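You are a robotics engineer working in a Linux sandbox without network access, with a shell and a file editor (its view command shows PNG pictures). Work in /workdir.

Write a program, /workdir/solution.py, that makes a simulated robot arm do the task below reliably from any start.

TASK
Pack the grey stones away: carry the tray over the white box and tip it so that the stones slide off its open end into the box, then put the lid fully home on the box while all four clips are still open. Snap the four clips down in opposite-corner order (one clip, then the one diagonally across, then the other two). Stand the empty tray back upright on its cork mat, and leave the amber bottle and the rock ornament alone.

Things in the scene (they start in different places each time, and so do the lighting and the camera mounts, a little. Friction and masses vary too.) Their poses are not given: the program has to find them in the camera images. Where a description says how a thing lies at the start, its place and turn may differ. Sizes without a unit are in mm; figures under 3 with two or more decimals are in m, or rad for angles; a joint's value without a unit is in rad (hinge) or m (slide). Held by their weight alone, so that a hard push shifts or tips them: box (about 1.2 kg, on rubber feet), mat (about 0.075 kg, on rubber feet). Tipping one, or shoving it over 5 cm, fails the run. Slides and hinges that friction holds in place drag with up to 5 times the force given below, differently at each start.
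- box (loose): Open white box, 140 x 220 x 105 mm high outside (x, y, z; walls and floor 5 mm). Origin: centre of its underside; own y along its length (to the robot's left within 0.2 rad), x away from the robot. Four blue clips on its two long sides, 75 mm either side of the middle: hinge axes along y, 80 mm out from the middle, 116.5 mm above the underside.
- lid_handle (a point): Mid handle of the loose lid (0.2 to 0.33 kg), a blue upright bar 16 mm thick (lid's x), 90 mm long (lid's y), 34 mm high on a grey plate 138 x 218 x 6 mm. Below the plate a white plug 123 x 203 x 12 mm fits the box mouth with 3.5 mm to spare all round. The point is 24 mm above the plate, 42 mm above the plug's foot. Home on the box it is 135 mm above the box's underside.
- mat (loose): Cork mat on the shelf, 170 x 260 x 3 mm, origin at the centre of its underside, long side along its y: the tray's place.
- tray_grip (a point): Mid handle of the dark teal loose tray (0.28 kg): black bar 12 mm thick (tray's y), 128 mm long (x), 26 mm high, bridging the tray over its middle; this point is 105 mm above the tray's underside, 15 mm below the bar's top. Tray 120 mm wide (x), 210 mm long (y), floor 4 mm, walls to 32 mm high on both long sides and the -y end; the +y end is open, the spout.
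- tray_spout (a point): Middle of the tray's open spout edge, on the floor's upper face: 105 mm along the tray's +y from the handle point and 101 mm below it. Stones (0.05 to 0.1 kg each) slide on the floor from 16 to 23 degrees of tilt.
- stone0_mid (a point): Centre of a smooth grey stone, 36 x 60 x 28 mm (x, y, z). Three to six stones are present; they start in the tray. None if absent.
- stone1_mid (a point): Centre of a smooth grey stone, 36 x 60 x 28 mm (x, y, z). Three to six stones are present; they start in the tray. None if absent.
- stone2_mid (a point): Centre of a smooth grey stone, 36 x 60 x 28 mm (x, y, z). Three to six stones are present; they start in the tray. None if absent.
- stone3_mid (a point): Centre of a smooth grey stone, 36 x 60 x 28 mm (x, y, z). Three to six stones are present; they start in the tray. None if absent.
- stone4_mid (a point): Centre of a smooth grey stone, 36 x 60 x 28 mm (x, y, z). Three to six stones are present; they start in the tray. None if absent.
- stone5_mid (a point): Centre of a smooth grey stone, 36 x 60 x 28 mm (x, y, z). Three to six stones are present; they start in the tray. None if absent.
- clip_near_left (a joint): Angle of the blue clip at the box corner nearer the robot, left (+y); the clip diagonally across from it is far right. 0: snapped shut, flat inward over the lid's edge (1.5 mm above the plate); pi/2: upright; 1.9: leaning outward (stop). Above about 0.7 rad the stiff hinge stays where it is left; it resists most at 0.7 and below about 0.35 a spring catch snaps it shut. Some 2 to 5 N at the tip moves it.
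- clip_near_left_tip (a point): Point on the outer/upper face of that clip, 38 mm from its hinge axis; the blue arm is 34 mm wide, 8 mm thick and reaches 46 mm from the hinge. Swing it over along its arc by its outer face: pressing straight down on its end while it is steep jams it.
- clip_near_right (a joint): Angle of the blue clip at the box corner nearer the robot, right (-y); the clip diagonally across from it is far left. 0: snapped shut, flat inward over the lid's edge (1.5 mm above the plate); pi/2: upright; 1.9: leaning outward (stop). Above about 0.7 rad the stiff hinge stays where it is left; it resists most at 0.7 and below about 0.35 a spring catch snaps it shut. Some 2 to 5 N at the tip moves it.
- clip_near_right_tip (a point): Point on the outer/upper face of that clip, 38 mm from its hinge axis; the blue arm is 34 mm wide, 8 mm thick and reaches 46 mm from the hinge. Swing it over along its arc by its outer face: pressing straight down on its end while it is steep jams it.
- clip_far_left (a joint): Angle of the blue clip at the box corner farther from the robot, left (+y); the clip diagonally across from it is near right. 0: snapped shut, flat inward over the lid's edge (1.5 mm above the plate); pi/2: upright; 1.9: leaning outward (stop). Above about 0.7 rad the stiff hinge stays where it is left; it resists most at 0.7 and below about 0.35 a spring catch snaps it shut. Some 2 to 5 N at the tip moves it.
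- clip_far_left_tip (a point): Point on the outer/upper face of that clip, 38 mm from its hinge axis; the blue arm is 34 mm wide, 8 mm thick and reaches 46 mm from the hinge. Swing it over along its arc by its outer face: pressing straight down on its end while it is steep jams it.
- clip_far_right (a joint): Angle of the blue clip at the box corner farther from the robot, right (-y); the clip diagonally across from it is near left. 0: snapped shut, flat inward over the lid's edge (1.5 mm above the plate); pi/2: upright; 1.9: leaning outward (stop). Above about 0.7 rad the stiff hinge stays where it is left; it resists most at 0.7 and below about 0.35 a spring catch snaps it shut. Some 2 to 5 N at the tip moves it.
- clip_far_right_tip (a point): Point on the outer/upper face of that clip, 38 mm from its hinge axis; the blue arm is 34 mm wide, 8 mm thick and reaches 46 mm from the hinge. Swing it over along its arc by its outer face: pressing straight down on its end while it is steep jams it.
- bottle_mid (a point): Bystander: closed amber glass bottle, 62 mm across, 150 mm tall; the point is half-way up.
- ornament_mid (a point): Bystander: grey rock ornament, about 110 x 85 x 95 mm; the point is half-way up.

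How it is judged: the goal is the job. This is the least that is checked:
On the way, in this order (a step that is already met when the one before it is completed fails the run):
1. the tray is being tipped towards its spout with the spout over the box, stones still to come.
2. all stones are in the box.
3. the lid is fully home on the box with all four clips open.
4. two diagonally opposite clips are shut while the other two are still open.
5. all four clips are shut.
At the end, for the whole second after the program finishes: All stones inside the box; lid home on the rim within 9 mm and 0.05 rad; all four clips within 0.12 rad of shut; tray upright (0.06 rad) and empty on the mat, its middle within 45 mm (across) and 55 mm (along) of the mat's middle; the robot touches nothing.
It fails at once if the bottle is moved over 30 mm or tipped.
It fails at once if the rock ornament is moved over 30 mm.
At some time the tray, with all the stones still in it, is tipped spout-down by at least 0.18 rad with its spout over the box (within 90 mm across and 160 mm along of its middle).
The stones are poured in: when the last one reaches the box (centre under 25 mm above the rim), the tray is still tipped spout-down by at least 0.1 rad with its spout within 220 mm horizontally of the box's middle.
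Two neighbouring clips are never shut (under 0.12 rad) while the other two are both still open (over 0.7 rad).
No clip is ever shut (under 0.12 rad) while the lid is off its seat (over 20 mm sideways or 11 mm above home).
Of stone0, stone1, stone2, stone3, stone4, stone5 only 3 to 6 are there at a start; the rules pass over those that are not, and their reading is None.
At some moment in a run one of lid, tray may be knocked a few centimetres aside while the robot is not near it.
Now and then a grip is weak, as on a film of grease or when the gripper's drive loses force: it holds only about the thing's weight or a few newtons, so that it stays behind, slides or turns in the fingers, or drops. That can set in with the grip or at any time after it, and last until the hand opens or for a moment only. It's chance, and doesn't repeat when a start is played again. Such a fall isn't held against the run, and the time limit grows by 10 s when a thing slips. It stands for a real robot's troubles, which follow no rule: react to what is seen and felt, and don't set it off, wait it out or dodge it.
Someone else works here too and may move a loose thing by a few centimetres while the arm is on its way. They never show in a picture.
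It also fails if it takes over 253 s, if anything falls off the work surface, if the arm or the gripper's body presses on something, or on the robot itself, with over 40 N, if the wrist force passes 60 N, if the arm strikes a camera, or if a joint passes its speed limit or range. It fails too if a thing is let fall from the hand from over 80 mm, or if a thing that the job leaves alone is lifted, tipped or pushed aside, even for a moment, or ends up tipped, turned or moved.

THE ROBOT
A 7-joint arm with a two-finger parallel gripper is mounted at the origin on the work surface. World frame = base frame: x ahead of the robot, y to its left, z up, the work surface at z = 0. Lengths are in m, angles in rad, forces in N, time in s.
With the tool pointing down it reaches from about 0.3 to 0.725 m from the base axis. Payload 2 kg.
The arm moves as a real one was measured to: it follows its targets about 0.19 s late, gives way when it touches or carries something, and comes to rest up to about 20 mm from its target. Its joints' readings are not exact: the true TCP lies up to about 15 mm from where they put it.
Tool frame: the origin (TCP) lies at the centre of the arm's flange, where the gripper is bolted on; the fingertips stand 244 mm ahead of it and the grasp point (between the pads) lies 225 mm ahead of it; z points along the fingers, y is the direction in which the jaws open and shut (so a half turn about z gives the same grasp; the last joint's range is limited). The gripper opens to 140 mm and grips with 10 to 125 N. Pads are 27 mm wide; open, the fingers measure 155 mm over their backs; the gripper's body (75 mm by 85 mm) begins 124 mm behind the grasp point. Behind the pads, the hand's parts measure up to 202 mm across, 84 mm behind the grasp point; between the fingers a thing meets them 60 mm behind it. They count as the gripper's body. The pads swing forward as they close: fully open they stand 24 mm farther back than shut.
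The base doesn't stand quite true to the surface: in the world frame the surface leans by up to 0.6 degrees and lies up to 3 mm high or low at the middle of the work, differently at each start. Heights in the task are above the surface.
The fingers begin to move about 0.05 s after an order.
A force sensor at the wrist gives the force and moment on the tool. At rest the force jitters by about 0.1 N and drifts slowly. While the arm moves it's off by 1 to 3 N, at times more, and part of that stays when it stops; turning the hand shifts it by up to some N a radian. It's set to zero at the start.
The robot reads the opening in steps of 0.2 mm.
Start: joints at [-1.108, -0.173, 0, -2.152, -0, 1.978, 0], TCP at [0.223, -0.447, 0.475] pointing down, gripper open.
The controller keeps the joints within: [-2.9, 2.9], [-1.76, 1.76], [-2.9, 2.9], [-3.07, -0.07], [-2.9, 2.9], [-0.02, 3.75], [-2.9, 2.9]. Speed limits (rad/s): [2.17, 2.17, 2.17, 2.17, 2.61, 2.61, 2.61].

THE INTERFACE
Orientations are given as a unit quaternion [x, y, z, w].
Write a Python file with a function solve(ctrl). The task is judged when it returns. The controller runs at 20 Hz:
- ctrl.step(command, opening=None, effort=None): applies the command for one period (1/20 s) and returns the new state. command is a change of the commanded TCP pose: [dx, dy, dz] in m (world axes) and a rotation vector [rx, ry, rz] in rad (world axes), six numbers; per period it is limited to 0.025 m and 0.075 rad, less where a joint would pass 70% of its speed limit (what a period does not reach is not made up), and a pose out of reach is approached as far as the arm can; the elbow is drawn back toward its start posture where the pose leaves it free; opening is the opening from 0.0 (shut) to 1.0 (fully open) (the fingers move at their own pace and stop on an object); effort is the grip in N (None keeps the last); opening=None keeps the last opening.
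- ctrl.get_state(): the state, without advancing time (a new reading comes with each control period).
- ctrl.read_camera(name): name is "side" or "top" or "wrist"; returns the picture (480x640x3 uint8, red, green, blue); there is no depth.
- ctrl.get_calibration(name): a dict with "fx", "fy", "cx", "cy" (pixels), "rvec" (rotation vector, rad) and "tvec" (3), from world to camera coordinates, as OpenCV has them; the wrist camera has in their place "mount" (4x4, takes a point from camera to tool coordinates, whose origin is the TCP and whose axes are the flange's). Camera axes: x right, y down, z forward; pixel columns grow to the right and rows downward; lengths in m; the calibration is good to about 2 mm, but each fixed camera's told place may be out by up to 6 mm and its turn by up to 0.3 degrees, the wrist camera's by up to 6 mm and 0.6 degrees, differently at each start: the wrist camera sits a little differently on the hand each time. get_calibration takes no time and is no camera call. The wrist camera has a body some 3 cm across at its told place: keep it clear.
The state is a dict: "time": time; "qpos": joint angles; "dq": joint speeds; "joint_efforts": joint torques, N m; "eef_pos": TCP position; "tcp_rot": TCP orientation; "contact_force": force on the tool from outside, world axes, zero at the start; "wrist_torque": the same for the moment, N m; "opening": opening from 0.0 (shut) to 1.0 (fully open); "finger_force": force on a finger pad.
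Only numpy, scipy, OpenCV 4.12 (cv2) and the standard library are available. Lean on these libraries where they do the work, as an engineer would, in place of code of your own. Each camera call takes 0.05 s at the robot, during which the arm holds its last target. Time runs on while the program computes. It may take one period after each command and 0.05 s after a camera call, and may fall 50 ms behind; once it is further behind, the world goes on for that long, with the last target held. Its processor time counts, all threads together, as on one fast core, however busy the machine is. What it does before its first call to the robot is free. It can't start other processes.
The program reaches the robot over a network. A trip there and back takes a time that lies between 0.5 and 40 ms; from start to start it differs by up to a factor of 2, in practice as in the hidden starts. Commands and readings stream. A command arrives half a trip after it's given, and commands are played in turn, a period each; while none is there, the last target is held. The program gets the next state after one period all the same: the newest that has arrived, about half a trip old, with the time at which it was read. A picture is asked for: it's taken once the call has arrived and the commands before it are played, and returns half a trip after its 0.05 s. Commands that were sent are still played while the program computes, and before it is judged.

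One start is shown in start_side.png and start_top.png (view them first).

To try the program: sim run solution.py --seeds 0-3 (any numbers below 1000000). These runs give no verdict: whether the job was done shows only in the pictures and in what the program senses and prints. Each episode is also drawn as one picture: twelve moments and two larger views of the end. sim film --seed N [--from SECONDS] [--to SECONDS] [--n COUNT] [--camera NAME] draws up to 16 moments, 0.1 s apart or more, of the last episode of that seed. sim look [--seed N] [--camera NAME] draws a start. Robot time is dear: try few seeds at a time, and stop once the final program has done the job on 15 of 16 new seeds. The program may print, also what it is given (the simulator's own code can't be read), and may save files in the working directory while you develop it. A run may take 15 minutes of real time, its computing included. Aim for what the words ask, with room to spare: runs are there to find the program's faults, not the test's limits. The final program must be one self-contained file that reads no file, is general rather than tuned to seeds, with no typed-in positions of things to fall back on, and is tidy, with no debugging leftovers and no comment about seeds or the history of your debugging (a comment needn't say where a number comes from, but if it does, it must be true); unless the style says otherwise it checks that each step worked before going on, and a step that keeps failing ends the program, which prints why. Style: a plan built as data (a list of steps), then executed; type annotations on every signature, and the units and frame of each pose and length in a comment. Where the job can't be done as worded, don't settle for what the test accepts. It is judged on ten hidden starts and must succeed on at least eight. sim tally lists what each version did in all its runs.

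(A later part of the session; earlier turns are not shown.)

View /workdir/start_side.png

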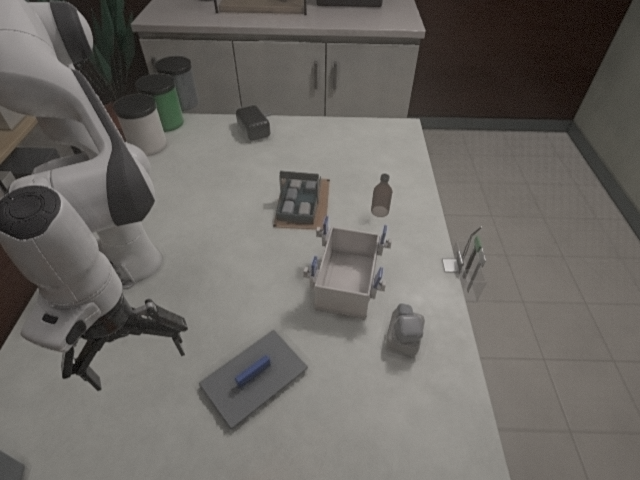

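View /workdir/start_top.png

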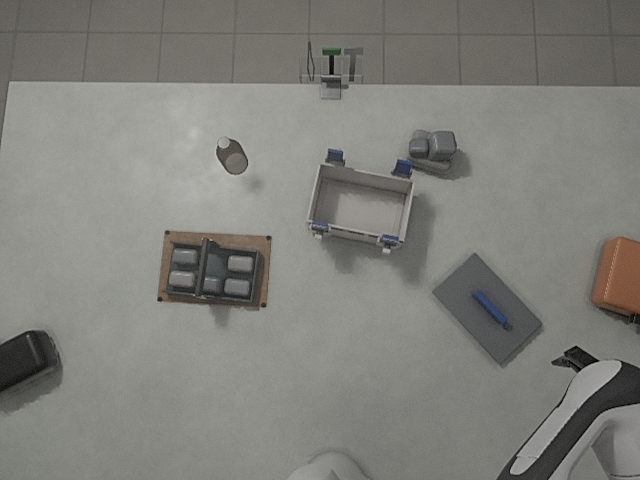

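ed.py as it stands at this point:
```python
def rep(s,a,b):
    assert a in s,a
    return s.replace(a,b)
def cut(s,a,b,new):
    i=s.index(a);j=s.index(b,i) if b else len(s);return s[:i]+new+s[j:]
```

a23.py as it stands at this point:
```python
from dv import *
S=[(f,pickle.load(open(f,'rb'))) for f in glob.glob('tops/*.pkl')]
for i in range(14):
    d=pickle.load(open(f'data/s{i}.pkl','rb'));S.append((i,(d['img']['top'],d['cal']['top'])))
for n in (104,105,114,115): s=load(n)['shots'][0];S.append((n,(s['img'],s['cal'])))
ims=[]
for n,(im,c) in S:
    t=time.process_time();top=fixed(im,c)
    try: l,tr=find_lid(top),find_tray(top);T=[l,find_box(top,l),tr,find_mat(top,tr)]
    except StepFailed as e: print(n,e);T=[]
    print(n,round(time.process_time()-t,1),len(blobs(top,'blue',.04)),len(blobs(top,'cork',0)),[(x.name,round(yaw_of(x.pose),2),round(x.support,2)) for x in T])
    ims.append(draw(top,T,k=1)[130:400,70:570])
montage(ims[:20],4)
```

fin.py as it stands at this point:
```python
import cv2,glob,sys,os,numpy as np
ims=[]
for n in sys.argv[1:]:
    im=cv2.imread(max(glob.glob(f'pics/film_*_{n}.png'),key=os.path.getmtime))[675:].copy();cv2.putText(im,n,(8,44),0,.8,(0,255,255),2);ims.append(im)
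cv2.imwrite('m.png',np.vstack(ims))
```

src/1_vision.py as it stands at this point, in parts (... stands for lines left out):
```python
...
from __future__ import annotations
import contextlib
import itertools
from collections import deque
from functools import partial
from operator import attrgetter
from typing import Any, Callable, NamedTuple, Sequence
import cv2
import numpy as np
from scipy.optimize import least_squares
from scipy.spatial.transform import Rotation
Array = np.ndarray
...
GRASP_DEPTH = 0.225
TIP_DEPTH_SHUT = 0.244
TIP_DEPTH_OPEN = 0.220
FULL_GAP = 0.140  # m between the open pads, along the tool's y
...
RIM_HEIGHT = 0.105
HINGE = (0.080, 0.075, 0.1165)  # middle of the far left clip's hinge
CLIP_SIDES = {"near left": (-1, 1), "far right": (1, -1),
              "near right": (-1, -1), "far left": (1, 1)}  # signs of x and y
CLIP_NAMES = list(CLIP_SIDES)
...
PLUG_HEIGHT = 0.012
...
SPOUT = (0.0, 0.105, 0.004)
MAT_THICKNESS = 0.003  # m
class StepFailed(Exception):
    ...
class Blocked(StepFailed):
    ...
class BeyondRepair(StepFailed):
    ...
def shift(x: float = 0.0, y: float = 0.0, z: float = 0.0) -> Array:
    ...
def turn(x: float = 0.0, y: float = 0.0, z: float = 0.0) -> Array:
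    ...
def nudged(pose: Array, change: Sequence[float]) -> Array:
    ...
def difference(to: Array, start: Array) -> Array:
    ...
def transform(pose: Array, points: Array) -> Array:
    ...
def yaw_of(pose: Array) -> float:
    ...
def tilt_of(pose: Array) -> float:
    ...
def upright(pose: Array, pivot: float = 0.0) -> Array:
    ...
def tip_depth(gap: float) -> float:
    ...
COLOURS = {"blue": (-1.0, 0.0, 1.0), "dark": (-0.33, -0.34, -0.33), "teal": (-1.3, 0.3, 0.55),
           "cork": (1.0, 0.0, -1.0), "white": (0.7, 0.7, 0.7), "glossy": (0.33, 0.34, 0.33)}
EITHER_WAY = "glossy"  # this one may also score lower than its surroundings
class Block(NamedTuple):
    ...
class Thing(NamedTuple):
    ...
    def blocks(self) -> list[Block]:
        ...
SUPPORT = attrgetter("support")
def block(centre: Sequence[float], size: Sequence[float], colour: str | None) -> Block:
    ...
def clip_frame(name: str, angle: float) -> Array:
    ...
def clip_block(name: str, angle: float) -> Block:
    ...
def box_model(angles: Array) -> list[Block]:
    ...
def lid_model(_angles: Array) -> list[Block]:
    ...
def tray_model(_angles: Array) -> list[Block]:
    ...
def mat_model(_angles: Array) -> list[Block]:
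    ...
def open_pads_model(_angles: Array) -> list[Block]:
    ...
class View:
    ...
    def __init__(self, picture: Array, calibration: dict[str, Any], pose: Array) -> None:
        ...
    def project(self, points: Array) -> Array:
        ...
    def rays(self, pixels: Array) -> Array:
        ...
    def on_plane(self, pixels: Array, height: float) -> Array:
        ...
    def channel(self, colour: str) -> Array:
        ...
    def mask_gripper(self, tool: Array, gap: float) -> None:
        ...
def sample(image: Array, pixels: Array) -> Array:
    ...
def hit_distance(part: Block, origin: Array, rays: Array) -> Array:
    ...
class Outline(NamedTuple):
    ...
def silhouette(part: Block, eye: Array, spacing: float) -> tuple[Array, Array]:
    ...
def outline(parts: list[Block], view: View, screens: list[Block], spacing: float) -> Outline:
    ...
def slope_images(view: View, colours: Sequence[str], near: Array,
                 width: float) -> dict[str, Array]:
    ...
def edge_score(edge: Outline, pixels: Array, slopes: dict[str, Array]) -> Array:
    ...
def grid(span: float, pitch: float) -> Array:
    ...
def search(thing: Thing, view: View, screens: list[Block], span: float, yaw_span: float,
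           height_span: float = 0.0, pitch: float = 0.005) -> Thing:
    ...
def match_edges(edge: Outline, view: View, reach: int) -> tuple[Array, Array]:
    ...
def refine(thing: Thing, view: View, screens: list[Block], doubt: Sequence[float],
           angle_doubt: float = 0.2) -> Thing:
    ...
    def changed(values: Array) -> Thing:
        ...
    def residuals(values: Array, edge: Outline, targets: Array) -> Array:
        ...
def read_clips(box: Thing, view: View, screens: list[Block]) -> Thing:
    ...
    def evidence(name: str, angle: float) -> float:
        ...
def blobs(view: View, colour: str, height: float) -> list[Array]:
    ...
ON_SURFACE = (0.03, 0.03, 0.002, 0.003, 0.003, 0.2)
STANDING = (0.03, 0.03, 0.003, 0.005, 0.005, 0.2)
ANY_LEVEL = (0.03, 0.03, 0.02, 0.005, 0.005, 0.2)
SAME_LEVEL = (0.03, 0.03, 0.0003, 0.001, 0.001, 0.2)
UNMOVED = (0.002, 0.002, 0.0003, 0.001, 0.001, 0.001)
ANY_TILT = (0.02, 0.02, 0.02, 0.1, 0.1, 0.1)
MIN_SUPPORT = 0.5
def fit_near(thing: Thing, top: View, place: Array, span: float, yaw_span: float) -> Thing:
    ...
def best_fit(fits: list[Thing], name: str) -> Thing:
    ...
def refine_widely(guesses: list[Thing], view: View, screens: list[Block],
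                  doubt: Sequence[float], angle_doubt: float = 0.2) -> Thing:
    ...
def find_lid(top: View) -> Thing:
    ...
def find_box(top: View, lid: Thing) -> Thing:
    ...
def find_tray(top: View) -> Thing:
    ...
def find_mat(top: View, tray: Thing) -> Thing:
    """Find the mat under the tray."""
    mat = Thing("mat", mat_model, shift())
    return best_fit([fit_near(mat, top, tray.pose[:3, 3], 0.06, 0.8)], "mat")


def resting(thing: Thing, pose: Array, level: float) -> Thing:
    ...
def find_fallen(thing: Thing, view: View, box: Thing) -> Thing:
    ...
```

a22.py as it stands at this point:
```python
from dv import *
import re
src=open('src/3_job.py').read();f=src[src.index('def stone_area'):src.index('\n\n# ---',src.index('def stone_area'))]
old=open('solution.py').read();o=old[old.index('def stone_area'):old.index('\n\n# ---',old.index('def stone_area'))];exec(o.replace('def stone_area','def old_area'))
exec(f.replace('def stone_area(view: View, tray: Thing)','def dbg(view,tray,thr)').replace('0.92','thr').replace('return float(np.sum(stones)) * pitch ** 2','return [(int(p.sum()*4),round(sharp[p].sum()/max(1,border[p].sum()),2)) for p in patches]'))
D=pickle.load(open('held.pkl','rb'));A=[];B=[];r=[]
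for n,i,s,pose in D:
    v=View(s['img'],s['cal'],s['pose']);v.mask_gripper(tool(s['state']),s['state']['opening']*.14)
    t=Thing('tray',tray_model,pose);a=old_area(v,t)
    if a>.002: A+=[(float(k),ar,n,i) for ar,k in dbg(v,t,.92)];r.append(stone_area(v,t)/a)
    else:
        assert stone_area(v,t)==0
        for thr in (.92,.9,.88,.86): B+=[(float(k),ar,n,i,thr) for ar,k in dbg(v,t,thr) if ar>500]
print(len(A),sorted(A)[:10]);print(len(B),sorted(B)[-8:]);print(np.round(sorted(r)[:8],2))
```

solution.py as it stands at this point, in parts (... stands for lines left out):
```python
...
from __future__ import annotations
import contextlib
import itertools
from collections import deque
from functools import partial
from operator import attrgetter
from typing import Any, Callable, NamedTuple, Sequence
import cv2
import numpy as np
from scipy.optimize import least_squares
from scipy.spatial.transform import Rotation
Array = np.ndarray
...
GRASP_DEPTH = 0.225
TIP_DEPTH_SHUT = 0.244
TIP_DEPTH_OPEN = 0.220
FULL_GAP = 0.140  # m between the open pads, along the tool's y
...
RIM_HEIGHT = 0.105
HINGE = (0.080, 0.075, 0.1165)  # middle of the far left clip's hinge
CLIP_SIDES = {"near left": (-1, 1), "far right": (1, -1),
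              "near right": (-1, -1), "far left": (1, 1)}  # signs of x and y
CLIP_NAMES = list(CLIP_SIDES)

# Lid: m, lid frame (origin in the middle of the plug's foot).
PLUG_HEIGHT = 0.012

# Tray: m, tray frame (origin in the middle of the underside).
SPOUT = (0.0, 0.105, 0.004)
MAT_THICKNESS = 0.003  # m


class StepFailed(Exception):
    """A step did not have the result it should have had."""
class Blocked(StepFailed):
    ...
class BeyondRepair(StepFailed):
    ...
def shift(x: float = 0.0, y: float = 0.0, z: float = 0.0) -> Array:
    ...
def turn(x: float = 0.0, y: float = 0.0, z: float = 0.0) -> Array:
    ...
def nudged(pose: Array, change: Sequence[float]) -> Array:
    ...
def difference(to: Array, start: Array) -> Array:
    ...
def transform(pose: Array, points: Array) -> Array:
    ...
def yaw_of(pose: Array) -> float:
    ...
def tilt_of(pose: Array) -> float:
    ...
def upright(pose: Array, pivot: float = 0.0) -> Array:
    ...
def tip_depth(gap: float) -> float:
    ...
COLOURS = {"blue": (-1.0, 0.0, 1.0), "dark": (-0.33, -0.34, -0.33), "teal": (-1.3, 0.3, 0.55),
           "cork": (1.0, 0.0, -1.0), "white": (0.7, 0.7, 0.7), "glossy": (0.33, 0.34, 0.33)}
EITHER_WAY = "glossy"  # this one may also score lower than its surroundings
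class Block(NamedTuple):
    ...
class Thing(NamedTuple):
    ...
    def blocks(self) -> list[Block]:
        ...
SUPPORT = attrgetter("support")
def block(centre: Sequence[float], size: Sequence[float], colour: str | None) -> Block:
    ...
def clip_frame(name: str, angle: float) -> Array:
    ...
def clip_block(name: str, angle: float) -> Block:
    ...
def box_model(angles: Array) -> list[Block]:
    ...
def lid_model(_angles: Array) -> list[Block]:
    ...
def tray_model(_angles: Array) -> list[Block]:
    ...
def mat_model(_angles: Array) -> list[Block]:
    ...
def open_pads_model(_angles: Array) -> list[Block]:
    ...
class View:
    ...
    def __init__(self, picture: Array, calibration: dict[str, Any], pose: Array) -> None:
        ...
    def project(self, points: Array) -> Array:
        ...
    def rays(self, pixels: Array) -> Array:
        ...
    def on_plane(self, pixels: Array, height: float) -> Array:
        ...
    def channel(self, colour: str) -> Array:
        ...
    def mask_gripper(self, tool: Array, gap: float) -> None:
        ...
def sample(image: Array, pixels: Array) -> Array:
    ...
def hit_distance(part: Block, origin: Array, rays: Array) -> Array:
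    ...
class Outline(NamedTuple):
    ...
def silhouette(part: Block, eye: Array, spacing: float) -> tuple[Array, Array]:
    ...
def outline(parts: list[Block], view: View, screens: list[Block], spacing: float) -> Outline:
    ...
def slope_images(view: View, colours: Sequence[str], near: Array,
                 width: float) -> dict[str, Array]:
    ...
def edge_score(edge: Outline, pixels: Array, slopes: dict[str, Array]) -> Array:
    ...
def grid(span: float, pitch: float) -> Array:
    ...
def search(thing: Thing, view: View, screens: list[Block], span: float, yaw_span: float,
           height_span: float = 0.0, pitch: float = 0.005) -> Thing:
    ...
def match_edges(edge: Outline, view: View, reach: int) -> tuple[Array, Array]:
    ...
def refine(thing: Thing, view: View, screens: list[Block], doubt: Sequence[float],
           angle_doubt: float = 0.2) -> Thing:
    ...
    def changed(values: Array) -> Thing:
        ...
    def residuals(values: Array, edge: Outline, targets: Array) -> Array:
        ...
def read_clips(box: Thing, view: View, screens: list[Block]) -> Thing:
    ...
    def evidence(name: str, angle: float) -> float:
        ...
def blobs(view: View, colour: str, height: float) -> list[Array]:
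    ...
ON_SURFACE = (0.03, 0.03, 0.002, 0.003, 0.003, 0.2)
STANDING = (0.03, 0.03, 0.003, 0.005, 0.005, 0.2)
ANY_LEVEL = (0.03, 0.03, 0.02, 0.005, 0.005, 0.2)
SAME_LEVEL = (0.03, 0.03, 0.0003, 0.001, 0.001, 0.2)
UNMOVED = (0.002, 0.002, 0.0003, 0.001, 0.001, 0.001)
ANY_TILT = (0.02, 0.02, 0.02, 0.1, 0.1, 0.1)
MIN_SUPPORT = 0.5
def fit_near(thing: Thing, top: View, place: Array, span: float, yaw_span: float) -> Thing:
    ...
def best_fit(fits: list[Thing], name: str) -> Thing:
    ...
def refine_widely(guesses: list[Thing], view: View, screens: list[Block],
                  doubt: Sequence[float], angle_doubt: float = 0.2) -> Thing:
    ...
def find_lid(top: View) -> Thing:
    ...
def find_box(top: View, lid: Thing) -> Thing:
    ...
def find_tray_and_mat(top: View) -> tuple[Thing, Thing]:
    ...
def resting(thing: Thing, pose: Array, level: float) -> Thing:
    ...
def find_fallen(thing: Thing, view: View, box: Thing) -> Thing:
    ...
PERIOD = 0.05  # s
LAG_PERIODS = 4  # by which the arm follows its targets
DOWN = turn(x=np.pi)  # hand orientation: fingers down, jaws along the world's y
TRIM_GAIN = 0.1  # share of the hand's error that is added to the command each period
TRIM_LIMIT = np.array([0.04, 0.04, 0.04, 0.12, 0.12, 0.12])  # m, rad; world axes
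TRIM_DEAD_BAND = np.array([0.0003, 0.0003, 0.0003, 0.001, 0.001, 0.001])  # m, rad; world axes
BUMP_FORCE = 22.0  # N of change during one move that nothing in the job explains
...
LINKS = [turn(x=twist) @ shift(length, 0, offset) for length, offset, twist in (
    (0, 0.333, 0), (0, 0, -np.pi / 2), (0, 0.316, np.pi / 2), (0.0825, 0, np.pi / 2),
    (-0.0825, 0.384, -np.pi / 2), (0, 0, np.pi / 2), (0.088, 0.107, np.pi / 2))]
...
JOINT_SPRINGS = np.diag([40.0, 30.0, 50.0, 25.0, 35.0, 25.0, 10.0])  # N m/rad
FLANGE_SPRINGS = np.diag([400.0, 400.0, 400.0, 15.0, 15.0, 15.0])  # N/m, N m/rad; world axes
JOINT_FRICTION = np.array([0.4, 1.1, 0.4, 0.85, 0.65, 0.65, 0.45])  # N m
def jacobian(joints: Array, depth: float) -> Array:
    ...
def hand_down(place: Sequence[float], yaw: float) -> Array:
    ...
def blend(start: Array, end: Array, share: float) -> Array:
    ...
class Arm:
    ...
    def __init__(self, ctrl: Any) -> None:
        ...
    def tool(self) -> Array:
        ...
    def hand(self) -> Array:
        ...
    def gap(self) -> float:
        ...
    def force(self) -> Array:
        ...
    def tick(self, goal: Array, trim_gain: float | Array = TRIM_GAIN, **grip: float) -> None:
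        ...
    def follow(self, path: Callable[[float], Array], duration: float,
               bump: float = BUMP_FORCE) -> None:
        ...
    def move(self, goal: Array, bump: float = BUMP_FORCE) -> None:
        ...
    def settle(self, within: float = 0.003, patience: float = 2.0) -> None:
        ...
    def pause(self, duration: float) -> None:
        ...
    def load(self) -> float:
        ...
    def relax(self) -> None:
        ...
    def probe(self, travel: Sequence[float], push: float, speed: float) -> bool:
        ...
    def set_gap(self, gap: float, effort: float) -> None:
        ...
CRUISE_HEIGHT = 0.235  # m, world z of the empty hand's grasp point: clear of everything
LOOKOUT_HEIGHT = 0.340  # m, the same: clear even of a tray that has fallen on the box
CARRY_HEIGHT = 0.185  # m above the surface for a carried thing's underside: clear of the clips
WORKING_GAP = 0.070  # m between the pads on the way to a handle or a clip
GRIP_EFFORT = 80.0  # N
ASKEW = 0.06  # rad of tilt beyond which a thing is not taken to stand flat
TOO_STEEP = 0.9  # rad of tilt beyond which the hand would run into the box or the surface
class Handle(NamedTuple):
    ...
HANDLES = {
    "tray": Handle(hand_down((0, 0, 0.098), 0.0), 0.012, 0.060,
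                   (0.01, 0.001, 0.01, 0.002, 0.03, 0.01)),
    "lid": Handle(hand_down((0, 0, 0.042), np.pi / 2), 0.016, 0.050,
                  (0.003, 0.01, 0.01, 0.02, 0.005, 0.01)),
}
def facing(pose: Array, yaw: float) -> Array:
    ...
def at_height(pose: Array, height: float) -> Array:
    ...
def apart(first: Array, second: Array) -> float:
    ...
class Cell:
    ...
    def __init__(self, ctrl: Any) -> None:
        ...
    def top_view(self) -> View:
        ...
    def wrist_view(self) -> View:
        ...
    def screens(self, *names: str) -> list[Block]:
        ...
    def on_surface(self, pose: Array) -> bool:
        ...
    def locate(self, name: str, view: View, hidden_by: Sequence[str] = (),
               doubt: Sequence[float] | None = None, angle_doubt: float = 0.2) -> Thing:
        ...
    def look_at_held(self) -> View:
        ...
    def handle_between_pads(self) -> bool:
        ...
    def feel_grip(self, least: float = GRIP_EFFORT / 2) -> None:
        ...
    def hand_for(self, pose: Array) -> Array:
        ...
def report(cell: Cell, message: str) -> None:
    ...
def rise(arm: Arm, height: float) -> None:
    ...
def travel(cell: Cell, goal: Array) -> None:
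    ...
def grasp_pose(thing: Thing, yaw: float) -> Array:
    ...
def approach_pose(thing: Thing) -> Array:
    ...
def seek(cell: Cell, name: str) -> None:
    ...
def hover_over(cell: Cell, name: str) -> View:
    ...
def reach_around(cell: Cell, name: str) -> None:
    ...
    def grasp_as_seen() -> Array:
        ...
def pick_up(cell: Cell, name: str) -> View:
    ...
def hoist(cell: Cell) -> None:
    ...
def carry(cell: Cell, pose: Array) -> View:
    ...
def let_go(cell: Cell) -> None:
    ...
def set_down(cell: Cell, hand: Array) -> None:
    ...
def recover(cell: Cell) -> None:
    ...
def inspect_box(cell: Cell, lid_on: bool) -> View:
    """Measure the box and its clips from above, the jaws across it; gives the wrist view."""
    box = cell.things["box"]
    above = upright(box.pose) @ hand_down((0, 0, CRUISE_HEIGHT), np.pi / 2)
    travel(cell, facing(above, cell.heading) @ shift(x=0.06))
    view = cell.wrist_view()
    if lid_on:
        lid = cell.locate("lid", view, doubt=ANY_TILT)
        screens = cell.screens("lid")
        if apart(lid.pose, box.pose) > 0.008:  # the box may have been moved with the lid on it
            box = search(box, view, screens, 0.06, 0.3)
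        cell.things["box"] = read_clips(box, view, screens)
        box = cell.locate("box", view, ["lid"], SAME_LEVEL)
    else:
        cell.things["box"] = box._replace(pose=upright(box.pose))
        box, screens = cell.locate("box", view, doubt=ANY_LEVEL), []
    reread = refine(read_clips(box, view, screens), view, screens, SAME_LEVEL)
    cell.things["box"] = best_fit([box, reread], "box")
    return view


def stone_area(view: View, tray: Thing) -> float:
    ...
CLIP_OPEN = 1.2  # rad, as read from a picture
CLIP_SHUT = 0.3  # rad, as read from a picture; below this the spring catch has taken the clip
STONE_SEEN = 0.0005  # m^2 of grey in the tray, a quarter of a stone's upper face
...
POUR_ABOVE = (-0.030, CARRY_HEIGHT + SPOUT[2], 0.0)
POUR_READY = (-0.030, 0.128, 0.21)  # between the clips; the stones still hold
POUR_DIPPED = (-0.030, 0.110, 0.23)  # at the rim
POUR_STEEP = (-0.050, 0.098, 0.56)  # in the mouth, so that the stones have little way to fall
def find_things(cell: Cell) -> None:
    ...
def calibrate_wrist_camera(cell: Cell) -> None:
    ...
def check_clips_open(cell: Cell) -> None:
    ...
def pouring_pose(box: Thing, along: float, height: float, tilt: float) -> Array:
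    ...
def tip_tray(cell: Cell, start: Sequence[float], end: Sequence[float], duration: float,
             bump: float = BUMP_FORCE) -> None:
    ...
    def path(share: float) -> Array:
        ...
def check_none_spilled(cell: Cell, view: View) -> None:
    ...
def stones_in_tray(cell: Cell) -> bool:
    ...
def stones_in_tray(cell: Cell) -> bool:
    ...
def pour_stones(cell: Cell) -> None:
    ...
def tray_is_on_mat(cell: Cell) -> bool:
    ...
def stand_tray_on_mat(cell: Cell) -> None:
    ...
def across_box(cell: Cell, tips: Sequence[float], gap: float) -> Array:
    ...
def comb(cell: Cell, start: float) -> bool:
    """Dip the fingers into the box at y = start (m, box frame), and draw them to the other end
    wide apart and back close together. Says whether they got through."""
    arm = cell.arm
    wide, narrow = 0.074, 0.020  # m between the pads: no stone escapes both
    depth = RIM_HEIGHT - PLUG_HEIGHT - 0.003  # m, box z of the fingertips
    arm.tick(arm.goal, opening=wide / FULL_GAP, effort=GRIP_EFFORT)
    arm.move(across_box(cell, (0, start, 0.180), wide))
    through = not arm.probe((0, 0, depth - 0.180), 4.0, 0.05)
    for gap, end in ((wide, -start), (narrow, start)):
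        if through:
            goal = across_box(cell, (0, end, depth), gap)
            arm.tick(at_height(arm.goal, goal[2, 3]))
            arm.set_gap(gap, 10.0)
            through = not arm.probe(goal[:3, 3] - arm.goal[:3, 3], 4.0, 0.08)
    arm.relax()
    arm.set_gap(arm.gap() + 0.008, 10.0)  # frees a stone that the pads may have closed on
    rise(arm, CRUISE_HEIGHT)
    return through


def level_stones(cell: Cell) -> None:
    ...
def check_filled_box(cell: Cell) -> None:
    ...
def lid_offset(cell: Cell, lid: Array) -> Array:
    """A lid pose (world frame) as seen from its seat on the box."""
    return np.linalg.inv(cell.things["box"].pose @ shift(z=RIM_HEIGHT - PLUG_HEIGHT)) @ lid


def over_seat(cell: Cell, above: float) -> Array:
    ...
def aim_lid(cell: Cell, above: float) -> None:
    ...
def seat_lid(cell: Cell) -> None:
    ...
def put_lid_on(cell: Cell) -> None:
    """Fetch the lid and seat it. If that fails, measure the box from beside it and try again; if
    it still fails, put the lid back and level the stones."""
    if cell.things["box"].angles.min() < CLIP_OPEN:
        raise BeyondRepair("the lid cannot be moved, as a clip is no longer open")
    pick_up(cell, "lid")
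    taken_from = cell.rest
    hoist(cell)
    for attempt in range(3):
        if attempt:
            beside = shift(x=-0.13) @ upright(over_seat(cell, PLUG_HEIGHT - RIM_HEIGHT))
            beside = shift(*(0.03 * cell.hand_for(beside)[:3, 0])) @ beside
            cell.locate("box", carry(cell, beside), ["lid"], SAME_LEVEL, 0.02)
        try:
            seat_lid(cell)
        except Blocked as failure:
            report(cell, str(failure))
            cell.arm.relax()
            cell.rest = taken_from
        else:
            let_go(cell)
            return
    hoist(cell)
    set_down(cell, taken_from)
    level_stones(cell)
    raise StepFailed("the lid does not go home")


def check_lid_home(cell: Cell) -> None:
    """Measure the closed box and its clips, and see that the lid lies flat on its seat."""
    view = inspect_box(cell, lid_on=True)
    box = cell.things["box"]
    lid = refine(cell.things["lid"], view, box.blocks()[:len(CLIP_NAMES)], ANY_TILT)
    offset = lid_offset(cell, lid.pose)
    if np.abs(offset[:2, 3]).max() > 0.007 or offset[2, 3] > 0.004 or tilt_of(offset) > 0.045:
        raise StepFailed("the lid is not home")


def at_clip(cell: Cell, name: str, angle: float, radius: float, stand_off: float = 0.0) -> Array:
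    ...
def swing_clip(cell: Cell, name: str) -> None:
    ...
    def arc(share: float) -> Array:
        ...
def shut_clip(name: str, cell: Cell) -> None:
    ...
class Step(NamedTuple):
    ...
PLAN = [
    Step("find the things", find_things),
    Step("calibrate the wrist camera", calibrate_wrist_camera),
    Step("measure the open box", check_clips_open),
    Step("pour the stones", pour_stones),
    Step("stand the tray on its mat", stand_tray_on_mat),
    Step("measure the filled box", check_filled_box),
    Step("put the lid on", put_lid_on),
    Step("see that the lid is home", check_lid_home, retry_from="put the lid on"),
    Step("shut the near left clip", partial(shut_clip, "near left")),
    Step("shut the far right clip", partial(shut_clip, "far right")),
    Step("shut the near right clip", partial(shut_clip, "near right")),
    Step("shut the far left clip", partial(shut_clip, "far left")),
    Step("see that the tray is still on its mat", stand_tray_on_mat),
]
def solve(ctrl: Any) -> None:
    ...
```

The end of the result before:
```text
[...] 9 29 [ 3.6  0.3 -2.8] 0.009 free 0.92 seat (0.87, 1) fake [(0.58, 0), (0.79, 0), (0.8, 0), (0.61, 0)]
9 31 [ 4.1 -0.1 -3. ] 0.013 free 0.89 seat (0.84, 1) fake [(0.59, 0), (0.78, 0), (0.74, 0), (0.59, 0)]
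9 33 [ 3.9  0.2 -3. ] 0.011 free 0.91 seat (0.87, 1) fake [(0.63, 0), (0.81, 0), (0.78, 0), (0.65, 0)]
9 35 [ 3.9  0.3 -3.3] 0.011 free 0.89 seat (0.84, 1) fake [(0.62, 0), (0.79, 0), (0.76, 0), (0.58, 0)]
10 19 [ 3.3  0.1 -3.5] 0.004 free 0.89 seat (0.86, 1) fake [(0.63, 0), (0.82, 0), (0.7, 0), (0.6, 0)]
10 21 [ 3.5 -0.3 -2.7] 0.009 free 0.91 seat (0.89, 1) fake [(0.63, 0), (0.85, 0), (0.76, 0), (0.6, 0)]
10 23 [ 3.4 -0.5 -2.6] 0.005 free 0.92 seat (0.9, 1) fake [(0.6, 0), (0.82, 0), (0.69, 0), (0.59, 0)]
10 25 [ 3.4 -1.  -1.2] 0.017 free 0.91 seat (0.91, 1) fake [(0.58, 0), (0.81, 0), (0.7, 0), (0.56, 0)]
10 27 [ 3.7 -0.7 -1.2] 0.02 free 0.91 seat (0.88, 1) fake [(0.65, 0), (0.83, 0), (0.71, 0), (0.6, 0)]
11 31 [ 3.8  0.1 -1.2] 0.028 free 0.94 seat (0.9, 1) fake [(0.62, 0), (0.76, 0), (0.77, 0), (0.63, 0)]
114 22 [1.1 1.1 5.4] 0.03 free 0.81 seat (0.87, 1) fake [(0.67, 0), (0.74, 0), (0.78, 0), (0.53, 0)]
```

```bash
cd /workdir && python3 - <<'P'
from ed import *
p='src/1_vision.py';s=open(p).read()
s=rep(s,"""    mat = Thing("mat", mat_model, shift())
    return best_fit([fit_near(mat, top, tray.pose[:3, 3], 0.06, 0.8)], "mat")
""","""    mat = fit_near(Thing("mat", mat_model, shift()), top, tray.pose[:3, 3], 0.06, 0.8)
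    return refine_widely([mat], top, tray.blocks(), ON_SURFACE)
""")
s=rep(s,"""PLUG_HEIGHT = 0.012
""","""PLUG_HEIGHT = 0.012
SEAT_HEIGHT = RIM_HEIGHT - PLUG_HEIGHT  # box z of the lid's origin when it is home
""")
open(p,'w').write(s)
p='src/3_job.py';s=open(p).read()
s=s.replace("RIM_HEIGHT - PLUG_HEIGHT","SEAT_HEIGHT").replace("PLUG_HEIGHT - RIM_HEIGHT","-SEAT_HEIGHT")
s=rep(s,"""    box = cell.things["box"]
    lid = refine(cell.things["lid"], view, box.blocks()[:len(CLIP_NAMES)], ANY_TILT)
    offset = lid_offset(cell, lid.pose)
""","""    box, lid = cell.things["box"], cell.things["lid"]
    clips = box.blocks()[:len(CLIP_NAMES)]
    # A free fit can catch an edge behind the lid, so a fit at the seat's level competes with it.
    seated = lid._replace(pose=facing(box.pose @ shift(z=SEAT_HEIGHT), yaw_of(lid.pose)))
    cell.things["lid"] = best_fit([refine(lid, view, clips, ANY_TILT),
                                   refine(seated, view, clips, SAME_LEVEL)], "lid")
    offset = lid_offset(cell, cell.things["lid"].pose)
""")
open(p,'w').write(s)
P
python3 a23.py | grep -o "'mat', [-0-9.]*, [0-9.]*\|cannot.*" | awk '{print $NF}' | sort | head -8 | xargs; cat src/*.py > solution.py; awk 'length>100{print FILENAME": "FNR}' solution.py
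sim run solution.py --seeds 116-119 | grep -v "done: \(find\|calib\|measure\|see that the lid\)"; python3 fin.py 116 117 118 119
```

View /workdir/m.png

```text
0.64 0.71 0.71 0.75 0.76 0.77 0.8 0.8
seed 116: ran (141.22 s, 9.46 s of it while the program computed)
  peaks (forces smoothed over 0.04 s; joint_speed as a share of its limit): {'wrist_N': 11.18, 'joint_speed': 0.53}; upsets: ['tray knocked at 42.5 s']
  printed:
     32.6 s  done: pour the stones
     42.1 s  done: stand the tray on its mat
     55.2 s  failed to put the lid on: the grip on the lid has given way (29 N, pads 15 mm apart)
     79.6 s  done: put the lid on
     90.5 s  done: shut the near left clip
    100.0 s  done: shut the far right clip
    108.6 s  done: shut the near right clip
    118.4 s  done: shut the far left clip
    139.7 s  done: see that the tray is still on its mat
    139.7 s  all steps are done
seed 117: ran (116.0 s, 9.78 s of it while the program computed)
  peaks (forces smoothed over 0.04 s; joint_speed as a share of its limit): {'wrist_N': 12.69, 'joint_speed': 0.55}; upsets: ['box was moved 29 mm at 8.3 s', 'lid knocked at 44.7 s']
  printed:
     33.7 s  done: pour the stones
     43.6 s  done: stand the tray on its mat
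     71.0 s  done: put the lid on
     82.0 s  done: shut the near left clip
     91.9 s  done: shut the far right clip
    100.6 s  done: shut the near right clip
    110.4 s  done: shut the far left clip
    114.5 s  done: see that the tray is still on its mat
    114.5 s  all steps are done
seed 118: ran (114.37 s, 10.05 s of it while the program computed)
  peaks (forces smoothed over 0.04 s; joint_speed as a share of its limit): {'wrist_N': 12.19, 'joint_speed': 0.55}; upsets: ['box was moved 15 mm at 9.4 s', 'lid knocked at 21.2 s']
  printed:
     33.6 s  done: pour the stones
     43.3 s  done: stand the tray on its mat
     68.7 s  done: put the lid on
     79.8 s  done: shut the near left clip
     90.1 s  done: shut the far right clip
     98.8 s  done: shut the near right clip
    108.8 s  done: shut the far left clip
    112.9 s  done: see that the tray is still on its mat
    112.9 s  all steps are done
seed 119: ran (132.81 s, 10.55 s of it while the program computed)
  peaks (forces smoothed over 0.04 s; joint_speed as a share of its limit): {'wrist_N': 12.36, 'joint_speed': 0.32}; upsets: ['tray knocked at 42.1 s']
  printed:
     34.0 s  done: pour the stones
     61.6 s  done: stand the tray on its mat
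     87.0 s  done: put the lid on
     98.0 s  done: shut the near left clip
    108.2 s  done: shut the far right clip
    117.2 s  done: shut the near right clip
    127.3 s  done: shut the far left clip
    131.3 s  done: see that the tray is still on its mat
    131.3 s  all steps are done
seed 116 drawn, picture: /workdir/pics/film_79_116.png
seed 117 drawn, picture: /workdir/pics/film_79_117.png
seed 118 drawn, picture: /workdir/pics/film_79_118.png
seed 119 drawn, picture: /workdir/pics/film_79_119.png
4 run
```

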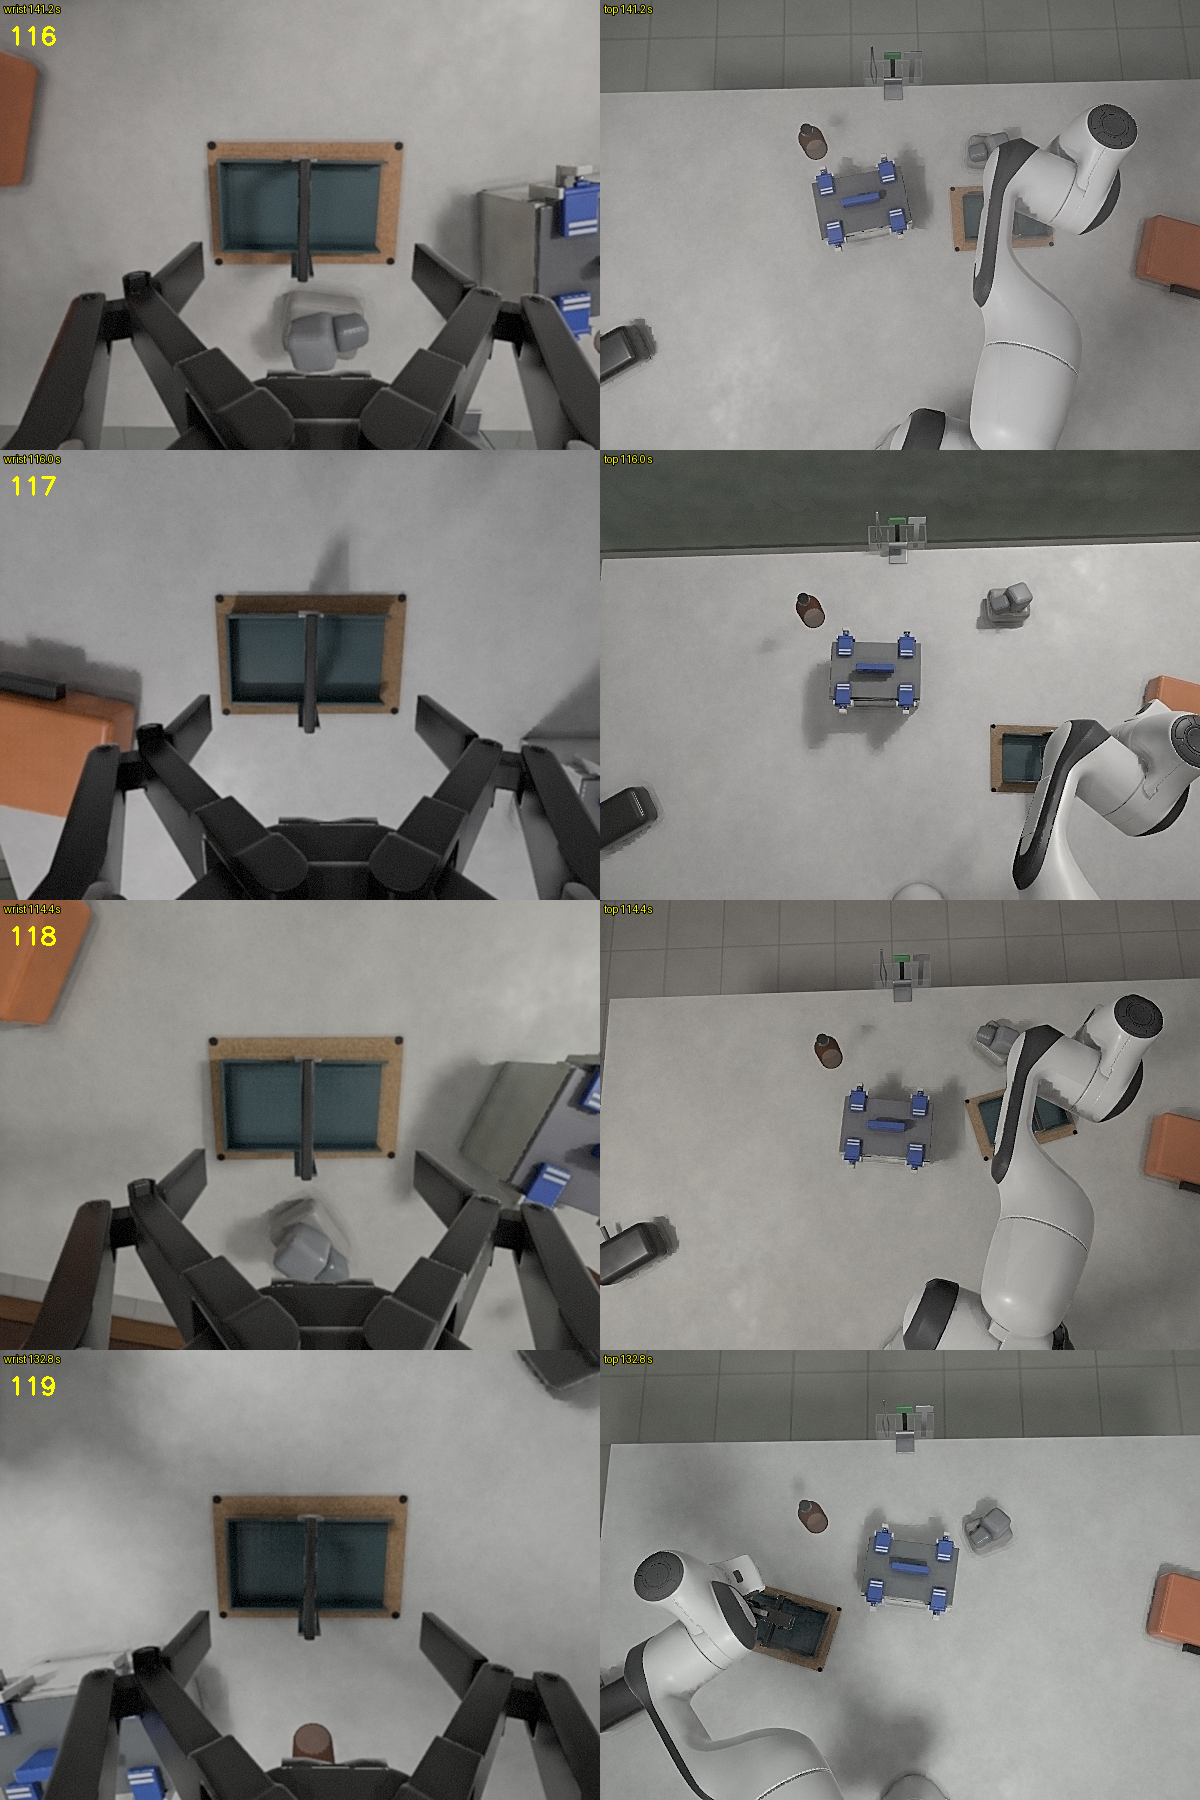

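```bash
cd /workdir && sim run solution.py --seeds 120-123 | grep -v "done: \(find\|calib\|measure\|see that the lid\)"; python3 fin.py 120 121 122 123
```

View /workdir/m.png

```text
seed 120: ran (118.15 s, 9.42 s of it while the program computed)
  peaks (forces smoothed over 0.04 s; joint_speed as a share of its limit): {'wrist_N': 7.99, 'joint_speed': 0.5}
  printed:
     34.6 s  done: pour the stones
     45.0 s  done: stand the tray on its mat
     71.8 s  done: put the lid on
     82.9 s  done: shut the near left clip
     93.0 s  done: shut the far right clip
    101.7 s  done: shut the near right clip
    112.4 s  done: shut the far left clip
    116.6 s  done: see that the tray is still on its mat
    116.6 s  all steps are done
seed 121: ran (123.57 s, 12.71 s of it while the program computed)
  peaks (forces smoothed over 0.04 s; joint_speed as a share of its limit): {'wrist_N': 14.62, 'joint_speed': 0.53}; upsets: ['lid knocked at 52.7 s', 'box was moved 15 mm at 63.1 s']
  printed:
     36.0 s  done: pour the stones
     45.7 s  done: stand the tray on its mat
     64.5 s  the hand ran into something
     76.2 s  done: put the lid on
     87.2 s  done: shut the near left clip
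     97.5 s  done: shut the far right clip
    106.2 s  done: shut the near right clip
    117.9 s  done: shut the far left clip
    122.0 s  done: see that the tray is still on its mat
    122.0 s  all steps are done
seed 122: ran (139.14 s, 10.57 s of it while the program computed)
  peaks (forces smoothed over 0.04 s; joint_speed as a share of its limit): {'wrist_N': 9.08, 'joint_speed': 0.42}; upsets: ['tray knocked at 46.7 s']
  printed:
     38.1 s  done: pour the stones
     65.4 s  done: stand the tray on its mat
     94.1 s  done: put the lid on
    105.2 s  done: shut the near left clip
    114.9 s  done: shut the far right clip
    123.5 s  done: shut the near right clip
    133.3 s  done: shut the far left clip
    137.6 s  done: see that the tray is still on its mat
    137.6 s  all steps are done
seed 123: ran (143.97 s, 12.96 s of it while the program computed)
  peaks (forces smoothed over 0.04 s; joint_speed as a share of its limit): {'wrist_N': 11.01, 'joint_speed': 0.53}; upsets: ['box was moved 18 mm at 8.7 s', 'tray knocked at 52.1 s']
  printed:
     19.4 s  failed to pour the stones: the grip on the tray has given way (20 N, pads 12 mm apart)
     44.0 s  done: pour the stones
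     69.9 s  done: stand the tray on its mat
     96.9 s  done: put the lid on
    107.1 s  done: shut the near left clip
    117.2 s  done: shut the far right clip
    127.1 s  done: shut the near right clip
    138.0 s  done: shut the far left clip
    142.4 s  done: see that the tray is still on its mat
    142.4 s  all steps are done
seed 120 drawn, picture: /workdir/pics/film_83_120.png
seed 121 drawn, picture: /workdir/pics/film_83_121.png
seed 122 drawn, picture: /workdir/pics/film_83_122.png
seed 123 drawn, picture: /workdir/pics/film_83_123.png
4 run
```

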